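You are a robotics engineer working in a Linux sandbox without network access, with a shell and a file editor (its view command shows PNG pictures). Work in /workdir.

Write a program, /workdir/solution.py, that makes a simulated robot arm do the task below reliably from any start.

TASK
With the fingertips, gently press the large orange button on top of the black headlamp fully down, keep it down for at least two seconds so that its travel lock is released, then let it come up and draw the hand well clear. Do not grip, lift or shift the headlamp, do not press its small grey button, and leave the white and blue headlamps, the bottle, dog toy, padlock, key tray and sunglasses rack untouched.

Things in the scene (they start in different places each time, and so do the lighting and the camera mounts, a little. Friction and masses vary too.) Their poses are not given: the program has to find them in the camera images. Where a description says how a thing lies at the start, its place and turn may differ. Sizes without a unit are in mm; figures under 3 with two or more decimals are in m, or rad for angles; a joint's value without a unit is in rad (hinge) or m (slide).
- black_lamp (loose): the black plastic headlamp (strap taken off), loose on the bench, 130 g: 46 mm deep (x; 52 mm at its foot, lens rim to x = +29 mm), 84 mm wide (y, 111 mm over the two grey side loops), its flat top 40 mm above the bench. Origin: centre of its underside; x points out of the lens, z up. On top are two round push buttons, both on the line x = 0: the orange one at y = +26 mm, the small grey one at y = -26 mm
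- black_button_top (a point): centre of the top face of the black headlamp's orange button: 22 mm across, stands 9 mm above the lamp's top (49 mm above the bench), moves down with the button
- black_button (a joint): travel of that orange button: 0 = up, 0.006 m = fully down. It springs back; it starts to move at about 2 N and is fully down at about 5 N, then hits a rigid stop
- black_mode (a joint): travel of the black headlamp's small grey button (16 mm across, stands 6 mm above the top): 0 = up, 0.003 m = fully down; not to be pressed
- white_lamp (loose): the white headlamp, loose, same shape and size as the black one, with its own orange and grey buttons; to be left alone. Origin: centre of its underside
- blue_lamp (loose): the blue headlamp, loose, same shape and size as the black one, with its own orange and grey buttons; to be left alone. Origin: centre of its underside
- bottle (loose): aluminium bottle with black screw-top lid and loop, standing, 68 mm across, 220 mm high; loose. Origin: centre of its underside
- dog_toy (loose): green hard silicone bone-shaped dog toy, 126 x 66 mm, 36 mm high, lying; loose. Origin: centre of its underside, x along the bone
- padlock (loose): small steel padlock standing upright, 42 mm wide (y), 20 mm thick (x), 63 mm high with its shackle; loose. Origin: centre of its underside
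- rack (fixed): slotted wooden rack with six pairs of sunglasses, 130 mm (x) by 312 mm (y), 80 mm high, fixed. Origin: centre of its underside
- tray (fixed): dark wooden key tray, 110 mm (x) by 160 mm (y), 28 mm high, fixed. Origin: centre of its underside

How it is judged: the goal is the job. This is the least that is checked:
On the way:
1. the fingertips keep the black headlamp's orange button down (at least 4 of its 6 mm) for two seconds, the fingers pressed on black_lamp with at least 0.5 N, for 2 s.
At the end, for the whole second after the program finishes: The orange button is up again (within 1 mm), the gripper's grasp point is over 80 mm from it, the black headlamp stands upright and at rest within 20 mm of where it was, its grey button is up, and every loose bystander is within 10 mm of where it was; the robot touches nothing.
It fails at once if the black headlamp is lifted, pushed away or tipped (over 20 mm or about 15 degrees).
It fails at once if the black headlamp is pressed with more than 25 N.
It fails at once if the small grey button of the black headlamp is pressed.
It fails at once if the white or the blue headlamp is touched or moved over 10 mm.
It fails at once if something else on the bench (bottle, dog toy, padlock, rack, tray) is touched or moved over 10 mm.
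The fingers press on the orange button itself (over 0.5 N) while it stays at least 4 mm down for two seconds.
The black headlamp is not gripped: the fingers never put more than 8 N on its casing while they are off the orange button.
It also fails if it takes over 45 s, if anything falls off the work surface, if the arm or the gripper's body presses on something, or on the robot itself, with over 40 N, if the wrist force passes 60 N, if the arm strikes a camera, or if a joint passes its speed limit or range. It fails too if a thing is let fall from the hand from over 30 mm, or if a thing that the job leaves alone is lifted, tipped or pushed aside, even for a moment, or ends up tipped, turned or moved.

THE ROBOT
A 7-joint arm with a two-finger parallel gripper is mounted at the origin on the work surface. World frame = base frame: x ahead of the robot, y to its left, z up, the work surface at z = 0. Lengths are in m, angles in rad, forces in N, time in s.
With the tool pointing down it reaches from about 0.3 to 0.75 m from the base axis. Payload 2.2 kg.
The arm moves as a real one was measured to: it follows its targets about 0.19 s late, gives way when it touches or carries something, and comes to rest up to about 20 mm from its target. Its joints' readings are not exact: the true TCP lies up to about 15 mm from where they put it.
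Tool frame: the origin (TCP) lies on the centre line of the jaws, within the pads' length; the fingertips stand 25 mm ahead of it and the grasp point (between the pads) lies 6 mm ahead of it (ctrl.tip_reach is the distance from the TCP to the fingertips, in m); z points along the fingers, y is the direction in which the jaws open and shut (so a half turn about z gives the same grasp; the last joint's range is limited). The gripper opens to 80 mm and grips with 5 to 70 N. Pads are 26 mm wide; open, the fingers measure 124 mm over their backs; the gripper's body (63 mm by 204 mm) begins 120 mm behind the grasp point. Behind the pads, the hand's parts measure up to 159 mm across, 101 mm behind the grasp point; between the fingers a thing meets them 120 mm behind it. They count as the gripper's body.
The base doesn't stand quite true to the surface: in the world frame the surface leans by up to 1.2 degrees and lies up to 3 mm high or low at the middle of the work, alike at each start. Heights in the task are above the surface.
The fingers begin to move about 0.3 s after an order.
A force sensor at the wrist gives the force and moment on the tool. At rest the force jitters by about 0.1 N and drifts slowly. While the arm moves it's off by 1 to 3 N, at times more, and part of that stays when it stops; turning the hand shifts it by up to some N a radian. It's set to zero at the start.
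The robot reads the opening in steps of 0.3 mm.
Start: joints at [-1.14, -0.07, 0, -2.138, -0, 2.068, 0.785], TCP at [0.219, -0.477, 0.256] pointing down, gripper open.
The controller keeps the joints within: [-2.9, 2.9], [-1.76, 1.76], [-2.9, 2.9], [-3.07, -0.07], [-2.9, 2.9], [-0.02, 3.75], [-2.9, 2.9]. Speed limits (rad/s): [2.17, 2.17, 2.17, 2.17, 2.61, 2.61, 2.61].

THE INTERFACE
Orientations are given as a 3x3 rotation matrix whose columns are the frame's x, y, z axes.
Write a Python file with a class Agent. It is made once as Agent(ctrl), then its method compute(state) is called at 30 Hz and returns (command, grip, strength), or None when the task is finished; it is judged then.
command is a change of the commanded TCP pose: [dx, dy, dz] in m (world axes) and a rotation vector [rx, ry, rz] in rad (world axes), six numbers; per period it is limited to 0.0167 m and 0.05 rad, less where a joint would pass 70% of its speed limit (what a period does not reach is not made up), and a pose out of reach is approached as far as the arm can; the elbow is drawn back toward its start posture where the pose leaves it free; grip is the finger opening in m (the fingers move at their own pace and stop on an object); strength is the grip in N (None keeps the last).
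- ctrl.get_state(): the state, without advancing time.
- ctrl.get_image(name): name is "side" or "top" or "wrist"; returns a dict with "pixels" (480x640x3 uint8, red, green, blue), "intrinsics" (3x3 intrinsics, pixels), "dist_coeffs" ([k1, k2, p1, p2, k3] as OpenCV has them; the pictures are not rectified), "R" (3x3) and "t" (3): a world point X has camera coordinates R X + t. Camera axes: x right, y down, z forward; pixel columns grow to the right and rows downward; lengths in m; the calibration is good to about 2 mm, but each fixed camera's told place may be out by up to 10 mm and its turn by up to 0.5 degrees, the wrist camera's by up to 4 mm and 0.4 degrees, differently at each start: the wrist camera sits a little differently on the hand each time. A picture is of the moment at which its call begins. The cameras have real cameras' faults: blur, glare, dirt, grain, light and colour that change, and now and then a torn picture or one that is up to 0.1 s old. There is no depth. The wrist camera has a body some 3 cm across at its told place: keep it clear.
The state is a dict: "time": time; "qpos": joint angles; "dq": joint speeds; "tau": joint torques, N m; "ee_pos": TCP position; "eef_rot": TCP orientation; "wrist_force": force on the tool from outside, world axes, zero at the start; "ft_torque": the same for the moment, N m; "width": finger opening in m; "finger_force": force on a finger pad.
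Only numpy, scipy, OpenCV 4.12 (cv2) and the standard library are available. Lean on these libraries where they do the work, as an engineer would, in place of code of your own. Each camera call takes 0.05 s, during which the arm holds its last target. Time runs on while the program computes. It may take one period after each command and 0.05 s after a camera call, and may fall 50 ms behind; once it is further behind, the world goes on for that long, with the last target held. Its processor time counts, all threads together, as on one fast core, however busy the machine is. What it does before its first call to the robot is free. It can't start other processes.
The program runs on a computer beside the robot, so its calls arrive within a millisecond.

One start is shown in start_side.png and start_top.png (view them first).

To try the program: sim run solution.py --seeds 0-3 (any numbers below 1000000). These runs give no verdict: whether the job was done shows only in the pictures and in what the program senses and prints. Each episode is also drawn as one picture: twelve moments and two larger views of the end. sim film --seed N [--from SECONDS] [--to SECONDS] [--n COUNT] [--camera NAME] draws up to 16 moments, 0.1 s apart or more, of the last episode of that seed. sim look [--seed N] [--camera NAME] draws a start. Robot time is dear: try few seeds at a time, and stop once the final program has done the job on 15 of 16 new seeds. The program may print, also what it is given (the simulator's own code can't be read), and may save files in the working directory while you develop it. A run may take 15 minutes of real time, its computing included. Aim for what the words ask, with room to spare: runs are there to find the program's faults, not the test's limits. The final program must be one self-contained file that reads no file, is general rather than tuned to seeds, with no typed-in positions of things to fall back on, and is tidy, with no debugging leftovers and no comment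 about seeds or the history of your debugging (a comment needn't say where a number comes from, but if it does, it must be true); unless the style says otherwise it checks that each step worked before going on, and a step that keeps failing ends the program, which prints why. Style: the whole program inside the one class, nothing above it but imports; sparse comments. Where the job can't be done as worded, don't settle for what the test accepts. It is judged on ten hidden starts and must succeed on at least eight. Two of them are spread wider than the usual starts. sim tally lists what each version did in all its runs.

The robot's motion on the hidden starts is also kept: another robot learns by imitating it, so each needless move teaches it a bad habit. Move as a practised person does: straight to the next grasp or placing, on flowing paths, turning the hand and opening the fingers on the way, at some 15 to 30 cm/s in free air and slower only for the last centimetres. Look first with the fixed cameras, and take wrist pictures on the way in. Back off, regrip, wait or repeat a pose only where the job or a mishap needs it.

View /workdir/start_side.png

View /workdir/start_top.png

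```bash
cd /workdir; ls -la; sim --help; sim run --help; sim look --help; sim film --help; nproc; python3 -c "import cv2,scipy,sys;print(cv2.__version__,scipy.__version__,sys.version)"
```

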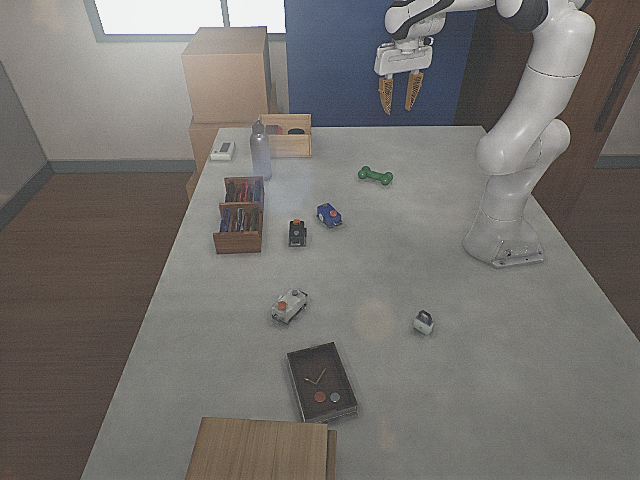

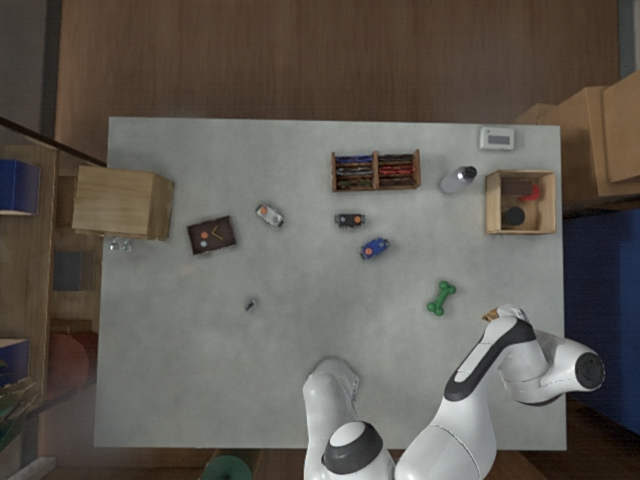

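```text
total 896
drwxr-xr-x  3 agent agent   4096 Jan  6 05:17 .
drwxr-xr-x 23 root  root    4096 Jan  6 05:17 ..
drwxr-xr-x  2 agent agent   4096 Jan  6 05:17 pics
-rw-r--r--  1 agent agent 555787 Jan  1  1970 start_side.png
-rw-r--r--  1 agent agent 347303 Jan  1  1970 start_top.png
usage: sim [-h] {run,look,film,tally} ...

positional arguments:
  {run,look,film,tally}

options:
  -h, --help            show this help message and exit
usage: sim run [-h] [--seeds SEEDS] [--film] program

positional arguments:
  program

options:
  -h, --help     show this help message and exit
  --seeds SEEDS
  --film
usage: sim look [-h] [--seed SEED] [--camera CAMERA]

options:
  -h, --help       show this help message and exit
  --seed SEED
  --camera CAMERA
usage: sim film [-h] [--seed SEED] [--from START] [--to STOP] [--n N]
                [--camera CAMERA]

options:
  -h, --help       show this help message and exit
  --seed SEED
  --from START
  --to STOP
  --n N
  --camera CAMERA
4
4.12.0 1.16.1 3.13.15 (main, Aug  5 2026, 12:25:43) [GCC 15.3.0]
```

```bash
cd /workdir; for s in 1 2; do sim look --seed $s; done; sim look --seed 1 --camera wrist; ls pics; sim tally
```

```text
picture: /workdir/pics/look_1.png
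picture: /workdir/pics/look_2.png
picture: /workdir/pics/look_3.png
look_1.png
look_2.png
look_3.png
no runs yet
```

View /workdir/pics/look_1.png

View /workdir/pics/look_2.png

View /workdir/pics/look_3.png

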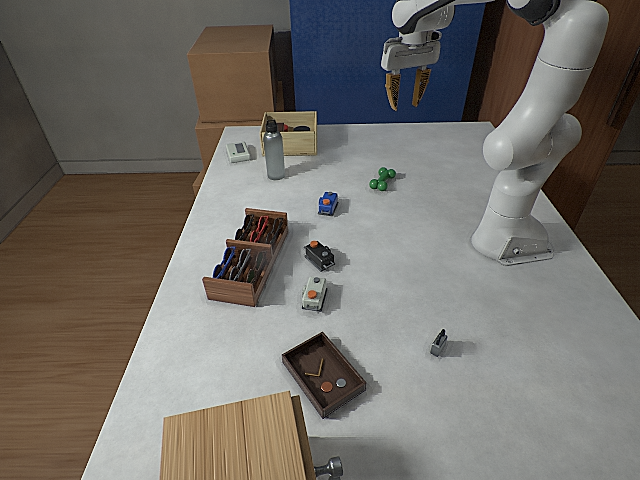

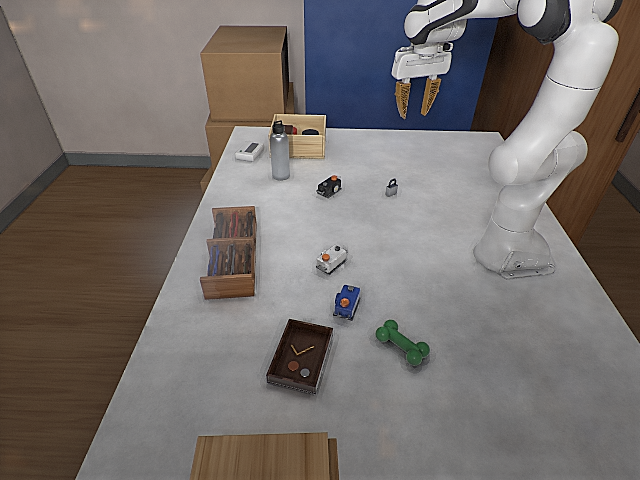

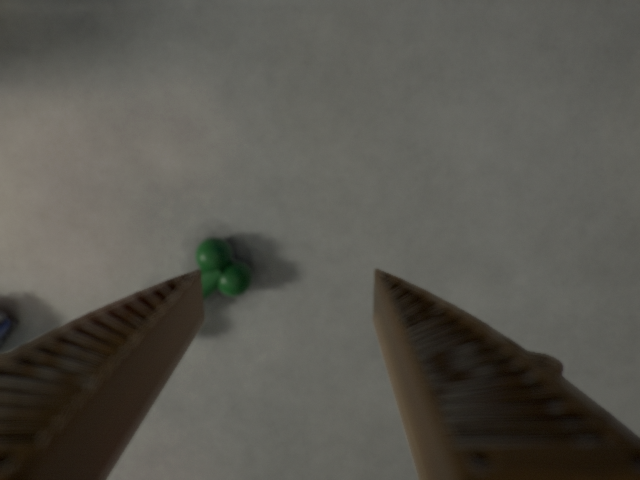

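```bash
cd /workdir; mkdir -p data; cat > probe.py <<'E'
import numpy as np, pickle, time
class Agent:
    def __init__(s, ctrl):
        s.c=ctrl; s.d={'st':ctrl.get_state()}
        for n in ('top','side','wrist'): s.d[n]=ctrl.get_image(n)
        s.d['top2']=ctrl.get_image('top'); s.d['side2']=ctrl.get_image('side')
        s.log=[]
    def compute(s, st):
        s.log.append((st['time'],st['width']))
        if st['time']>2.0:
            s.d['closed']=s.c.get_image('wrist'); s.d['st2']=st; s.d['log']=s.log
            fn='data/probe_%d.pkl'%(time.time()*1000); pickle.dump(s.d,open(fn,'wb')); print(fn, s.c.tip_reach)
            return None
        return np.zeros(6),0.0,20
E
sim run probe.py --seeds 0-7; ls data pics
```

```text
seed 0: ran (3.37 s)
  peaks (forces smoothed over 0.04 s; joint_speed as a share of its limit): {'wrist_N': 0.05, 'joint_speed': 0.0}
  printed:
    data/probe_1799212684771.pkl 0.025
seed 1: ran (3.37 s)
  peaks (forces smoothed over 0.04 s; joint_speed as a share of its limit): {'wrist_N': 0.05, 'joint_speed': 0.0}
  printed:
    data/probe_1799212684115.pkl 0.025
seed 2: ran (3.37 s)
  peaks (forces smoothed over 0.04 s; joint_speed as a share of its limit): {'wrist_N': 0.05, 'joint_speed': 0.0}
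  printed:
    data/probe_1799212684132.pkl 0.025
seed 3: ran (3.37 s)
  peaks (forces smoothed over 0.04 s; joint_speed as a share of its limit): {'wrist_N': 0.05, 'joint_speed': 0.0}
  printed:
    data/probe_1799212684662.pkl 0.025
seed 4: ran (3.37 s)
  peaks (forces smoothed over 0.04 s; joint_speed as a share of its limit): {'wrist_N': 0.05, 'joint_speed': 0.0}
  printed:
    data/probe_1799212689987.pkl 0.025
seed 5: ran (3.37 s)
  peaks (forces smoothed over 0.04 s; joint_speed as a share of its limit): {'wrist_N': 0.05, 'joint_speed': 0.0}
  printed:
    data/probe_1799212690239.pkl 0.025
seed 6: ran (3.37 s)
  peaks (forces smoothed over 0.04 s; joint_speed as a share of its limit): {'wrist_N': 0.05, 'joint_speed': 0.0}
  printed:
    data/probe_1799212690468.pkl 0.025
seed 7: ran (3.37 s)
  peaks (forces smoothed over 0.04 s; joint_speed as a share of its limit): {'wrist_N': 0.05, 'joint_speed': 0.0}
  printed:
    data/probe_1799212690718.pkl 0.025
seed 0 drawn, picture: /workdir/pics/film_8_0.png
seed 1 drawn, picture: /workdir/pics/film_8_1.png
seed 2 drawn, picture: /workdir/pics/film_8_2.png
seed 3 drawn, picture: /workdir/pics/film_8_3.png
seed 4 drawn, picture: /workdir/pics/film_8_4.png
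seed 5 drawn, picture: /workdir/pics/film_8_5.png
seed 6 drawn, picture: /workdir/pics/film_8_6.png
seed 7 drawn, picture: /workdir/pics/film_8_7.png
8 run
data:
probe_1799212684115.pkl
probe_1799212684132.pkl
probe_1799212684662.pkl
probe_1799212684771.pkl
probe_1799212689987.pkl
probe_1799212690239.pkl
probe_1799212690468.pkl
probe_1799212690718.pkl

pics:
film_8_0.png
film_8_1.png
film_8_2.png
film_8_3.png
film_8_4.png
film_8_5.png
film_8_6.png
film_8_7.png
look_1.png
look_2.png
look_3.png
```

```bash
cd /workdir/data; i=0; for t in 4771 4115 4132 4662 9987 ; do mv probe_179921268$t.pkl p$i.pkl; i=$((i+1)); done; for t in 0239 0468 0718; do mv probe_179921269$t.pkl p$i.pkl; i=$((i+1)); done; cd ..; cat > v.py <<'E'
import pickle,numpy as np,cv2
np.set_printoptions(precision=4,suppress=True,linewidth=150)
D=[pickle.load(open(f'data/p{i}.pkl','rb')) for i in range(8)]
for d in D[:3]:
    for n in('top','side','wrist'):
        c=d[n];print(n,c['intrinsics'].ravel(),c['dist_coeffs'],-c['R'].T@c['t']);print(c['R'])
    print(d['st'])
for d in D:
    c=d['closed'];s=d['st2'];Re=s['eef_rot'];print(Re.T@(-c['R'].T@c['t']-s['ee_pos']),cv2.Rodrigues(Re.T@c['R'].T)[0].ravel(),s['width'],s['ee_pos'])
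print(np.array(D[0]['log'])[::3].T)
for n in('top','side','closed'):
    m=np.vstack([np.hstack([D[r*3+c][n]['pixels'] if r*3+c<8 else D[0]['wrist']['pixels'] for c in range(3)]) for r in range(3)])
    cv2.imwrite(f'pics/m_{n}.png',m[...,::-1])
E
python3 v.py
```

View /workdir/pics/m_top.png

View /workdir/pics/m_side.png

View /workdir/pics/m_closed.png

```text
top [348.12   0.   328.36   0.   348.12 240.66   0.     0.     1.  ] [0. 0. 0. 0. 0.] [0.429  0.0134 1.2627]
[[-0.0102 -0.9999 -0.0133]
 [-0.997   0.0112 -0.0771]
 [ 0.0772  0.0125 -0.9969]]
side [415.0733   0.     319.5      0.     415.0733 239.5      0.       0.       1.    ] [-0.  0.  0.  0.  0.] [0.511  0.9037 0.7934]
[[-0.9993 -0.0307  0.0233]
 [-0.0376  0.6445 -0.7637]
 [ 0.0084 -0.764  -0.6451]]
wrist [420.88   0.   319.5    0.   421.   239.5    0.     0.     1.  ] [-0.0574  0.055   0.      0.      0.    ] [ 0.2382 -0.5462  0.4108]
[[-0.9086 -0.4177  0.0005]
 [-0.4048  0.8807  0.2459]
 [-0.1032  0.2232 -0.9693]]
{'time': 0.0, 'qpos': array([-1.14  , -0.0626,  0.    , -2.1378, -0.    ,  2.068 ,  0.785 ]), 'dq': array([-0.0037, -0.0013, -0.0031,  0.0004,  0.0018,  0.0058,  0.0005]), 'tau': array([ -0.1296, -28.7237,  -0.1072,  23.4128,   0.5634,   2.6056,   0.0311]), 'ee_pos': array([ 0.219 , -0.4766,  0.2522]), 'eef_rot': array([[ 0.4176, -0.9086, -0.003 ],
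       [-0.9086, -0.4176,  0.0066],
       [-0.0073,  0.    , -1.    ]]), 'wrist_force': array([0., 0., 0.]), 'ft_torque': array([-0.0036, -0.0023, -0.0054]), 'finger_force': 0.0, 'width': 0.080605}
top [348.12   0.   328.36   0.   348.12 240.66   0.     0.     1.  ] [0. 0. 0. 0. 0.] [0.4067 0.0252 1.2809]
[[-0.02   -0.9996 -0.0202]
 [-0.996   0.0217 -0.0863]
 [ 0.0867  0.0184 -0.9961]]
side [415.0733   0.     319.5      0.     415.0733 239.5      0.       0.       1.    ] [-0.  0.  0.  0.  0.] [0.5107 0.9174 0.8085]
[[-0.9999  0.0028 -0.0107]
 [ 0.01    0.6492 -0.7605]
 [ 0.0048 -0.7606 -0.6492]]
wrist [420.88   0.   319.5    0.   421.   239.5    0.     0.     1.  ] [-0.0574  0.055   0.      0.      0.    ] [ 0.2382 -0.5462  0.4108]
[[-0.9086 -0.4177  0.0005]
 [-0.4048  0.8807  0.2459]
 [-0.1032  0.2232 -0.9693]]
{'time': 0.0, 'qpos': array([-1.14  , -0.0626,  0.    , -2.1379,  0.    ,  2.0681,  0.785 ]), 'dq': array([-0.0031,  0.0001,  0.0039,  0.0036,  0.0023,  0.003 ,  0.0015]), 'tau': array([ -0.1211, -28.6606,  -0.0769,  23.488 ,   0.6197,   2.6298,   0.0302]), 'ee_pos': array([ 0.219 , -0.4766,  0.2522]), 'eef_rot': array([[ 0.4176, -0.9086, -0.003 ],
       [-0.9086, -0.4176,  0.0066],
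       [-0.0072, -0.    , -1.    ]]), 'wrist_force': array([0., 0., 0.]), 'ft_torque': array([ 0.0053, -0.0122,  0.0036]), 'finger_force': 0.0, 'width': 0.080605}
top [348.12   0.   328.36   0.   348.12 240.66   0.     0.     1.  ] [0. 0. 0. 0. 0.] [0.4216 0.0401 1.2908]
[[ 0.014  -0.9999  0.0087]
 [-0.9963 -0.0147 -0.0842]
 [ 0.0843 -0.0075 -0.9964]]
side [415.0733   0.     319.5      0.     415.0733 239.5      0.       0.       1.    ] [-0.  0.  0.  0.  0.] [0.5082 0.9234 0.831 ]
[[-0.9992 -0.0398  0.0043]
 [-0.0293  0.6538 -0.7561]
 [ 0.0273 -0.7556 -0.6544]]
wrist [420.88   0.   319.5    0.   421.   239.5    0.     0.     1.  ] [-0.0574  0.055   0.      0.      0.    ] [ 0.2382 -0.5462  0.4108]
[[-0.9086 -0.4177  0.0005]
 [-0.4048  0.8807  0.2459]
 [-0.1032  0.2232 -0.9693]]
{'time': 0.0, 'qpos': array([-1.14  , -0.0626,  0.    , -2.1378, -0.    ,  2.0681,  0.785 ]), 'dq': array([ 0.0023,  0.0015,  0.0021, -0.0023,  0.0018,  0.0011,  0.0004]), 'tau': array([ -0.1307, -28.7185,  -0.1712,  23.4121,   0.5807,   2.6099,  -0.0371]), 'ee_pos': array([ 0.2191, -0.4766,  0.2522]), 'eef_rot': array([[ 0.4176, -0.9086, -0.003 ],
       [-0.9086, -0.4176,  0.0065],
       [-0.0072,  0.    , -1.    ]]), 'wrist_force': array([0., 0., 0.]), 'ft_torque': array([ 0.0013,  0.007 , -0.0038]), 'finger_force': 0.0, 'width': 0.080605}
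[ 0.0701  0.0117 -0.1591] [-0.1897 -0.1889  1.5624] 0.000343 [ 0.2191 -0.4766  0.2522]
[ 0.0701  0.0117 -0.1591] [-0.1898 -0.189   1.5624] 0.000343 [ 0.219  -0.4766  0.2522]
[ 0.0701  0.0117 -0.1591] [-0.1898 -0.189   1.5625] 0.000343 [ 0.2191 -0.4766  0.2522]
[ 0.0701  0.0117 -0.1591] [-0.1897 -0.1889  1.5624] 0.000343 [ 0.2191 -0.4766  0.2522]
[ 0.0701  0.0116 -0.1591] [-0.1898 -0.1889  1.5624] 0.000343 [ 0.219  -0.4766  0.2522]
[ 0.0701  0.0116 -0.1591] [-0.1898 -0.1889  1.5624] 0.000343 [ 0.219  -0.4766  0.2522]
[ 0.0701  0.0116 -0.1591] [-0.1897 -0.189   1.5624] 0.000343 [ 0.219  -0.4766  0.2522]
[ 0.0701  0.0117 -0.1591] [-0.1898 -0.189   1.5624] 0.000343 [ 0.2191 -0.4766  0.2522]
[[0.25   0.35   0.45   0.55   0.65   0.75   0.85   0.95   1.05   1.15   1.25   1.35   1.45   1.55   1.65   1.75   1.85   1.95  ]
 [0.0806 0.0806 0.0806 0.0806 0.0744 0.0648 0.0549 0.0449 0.035  0.0247 0.0147 0.0048 0.0007 0.0003 0.0003 0.0003 0.0003 0.0003]]
```

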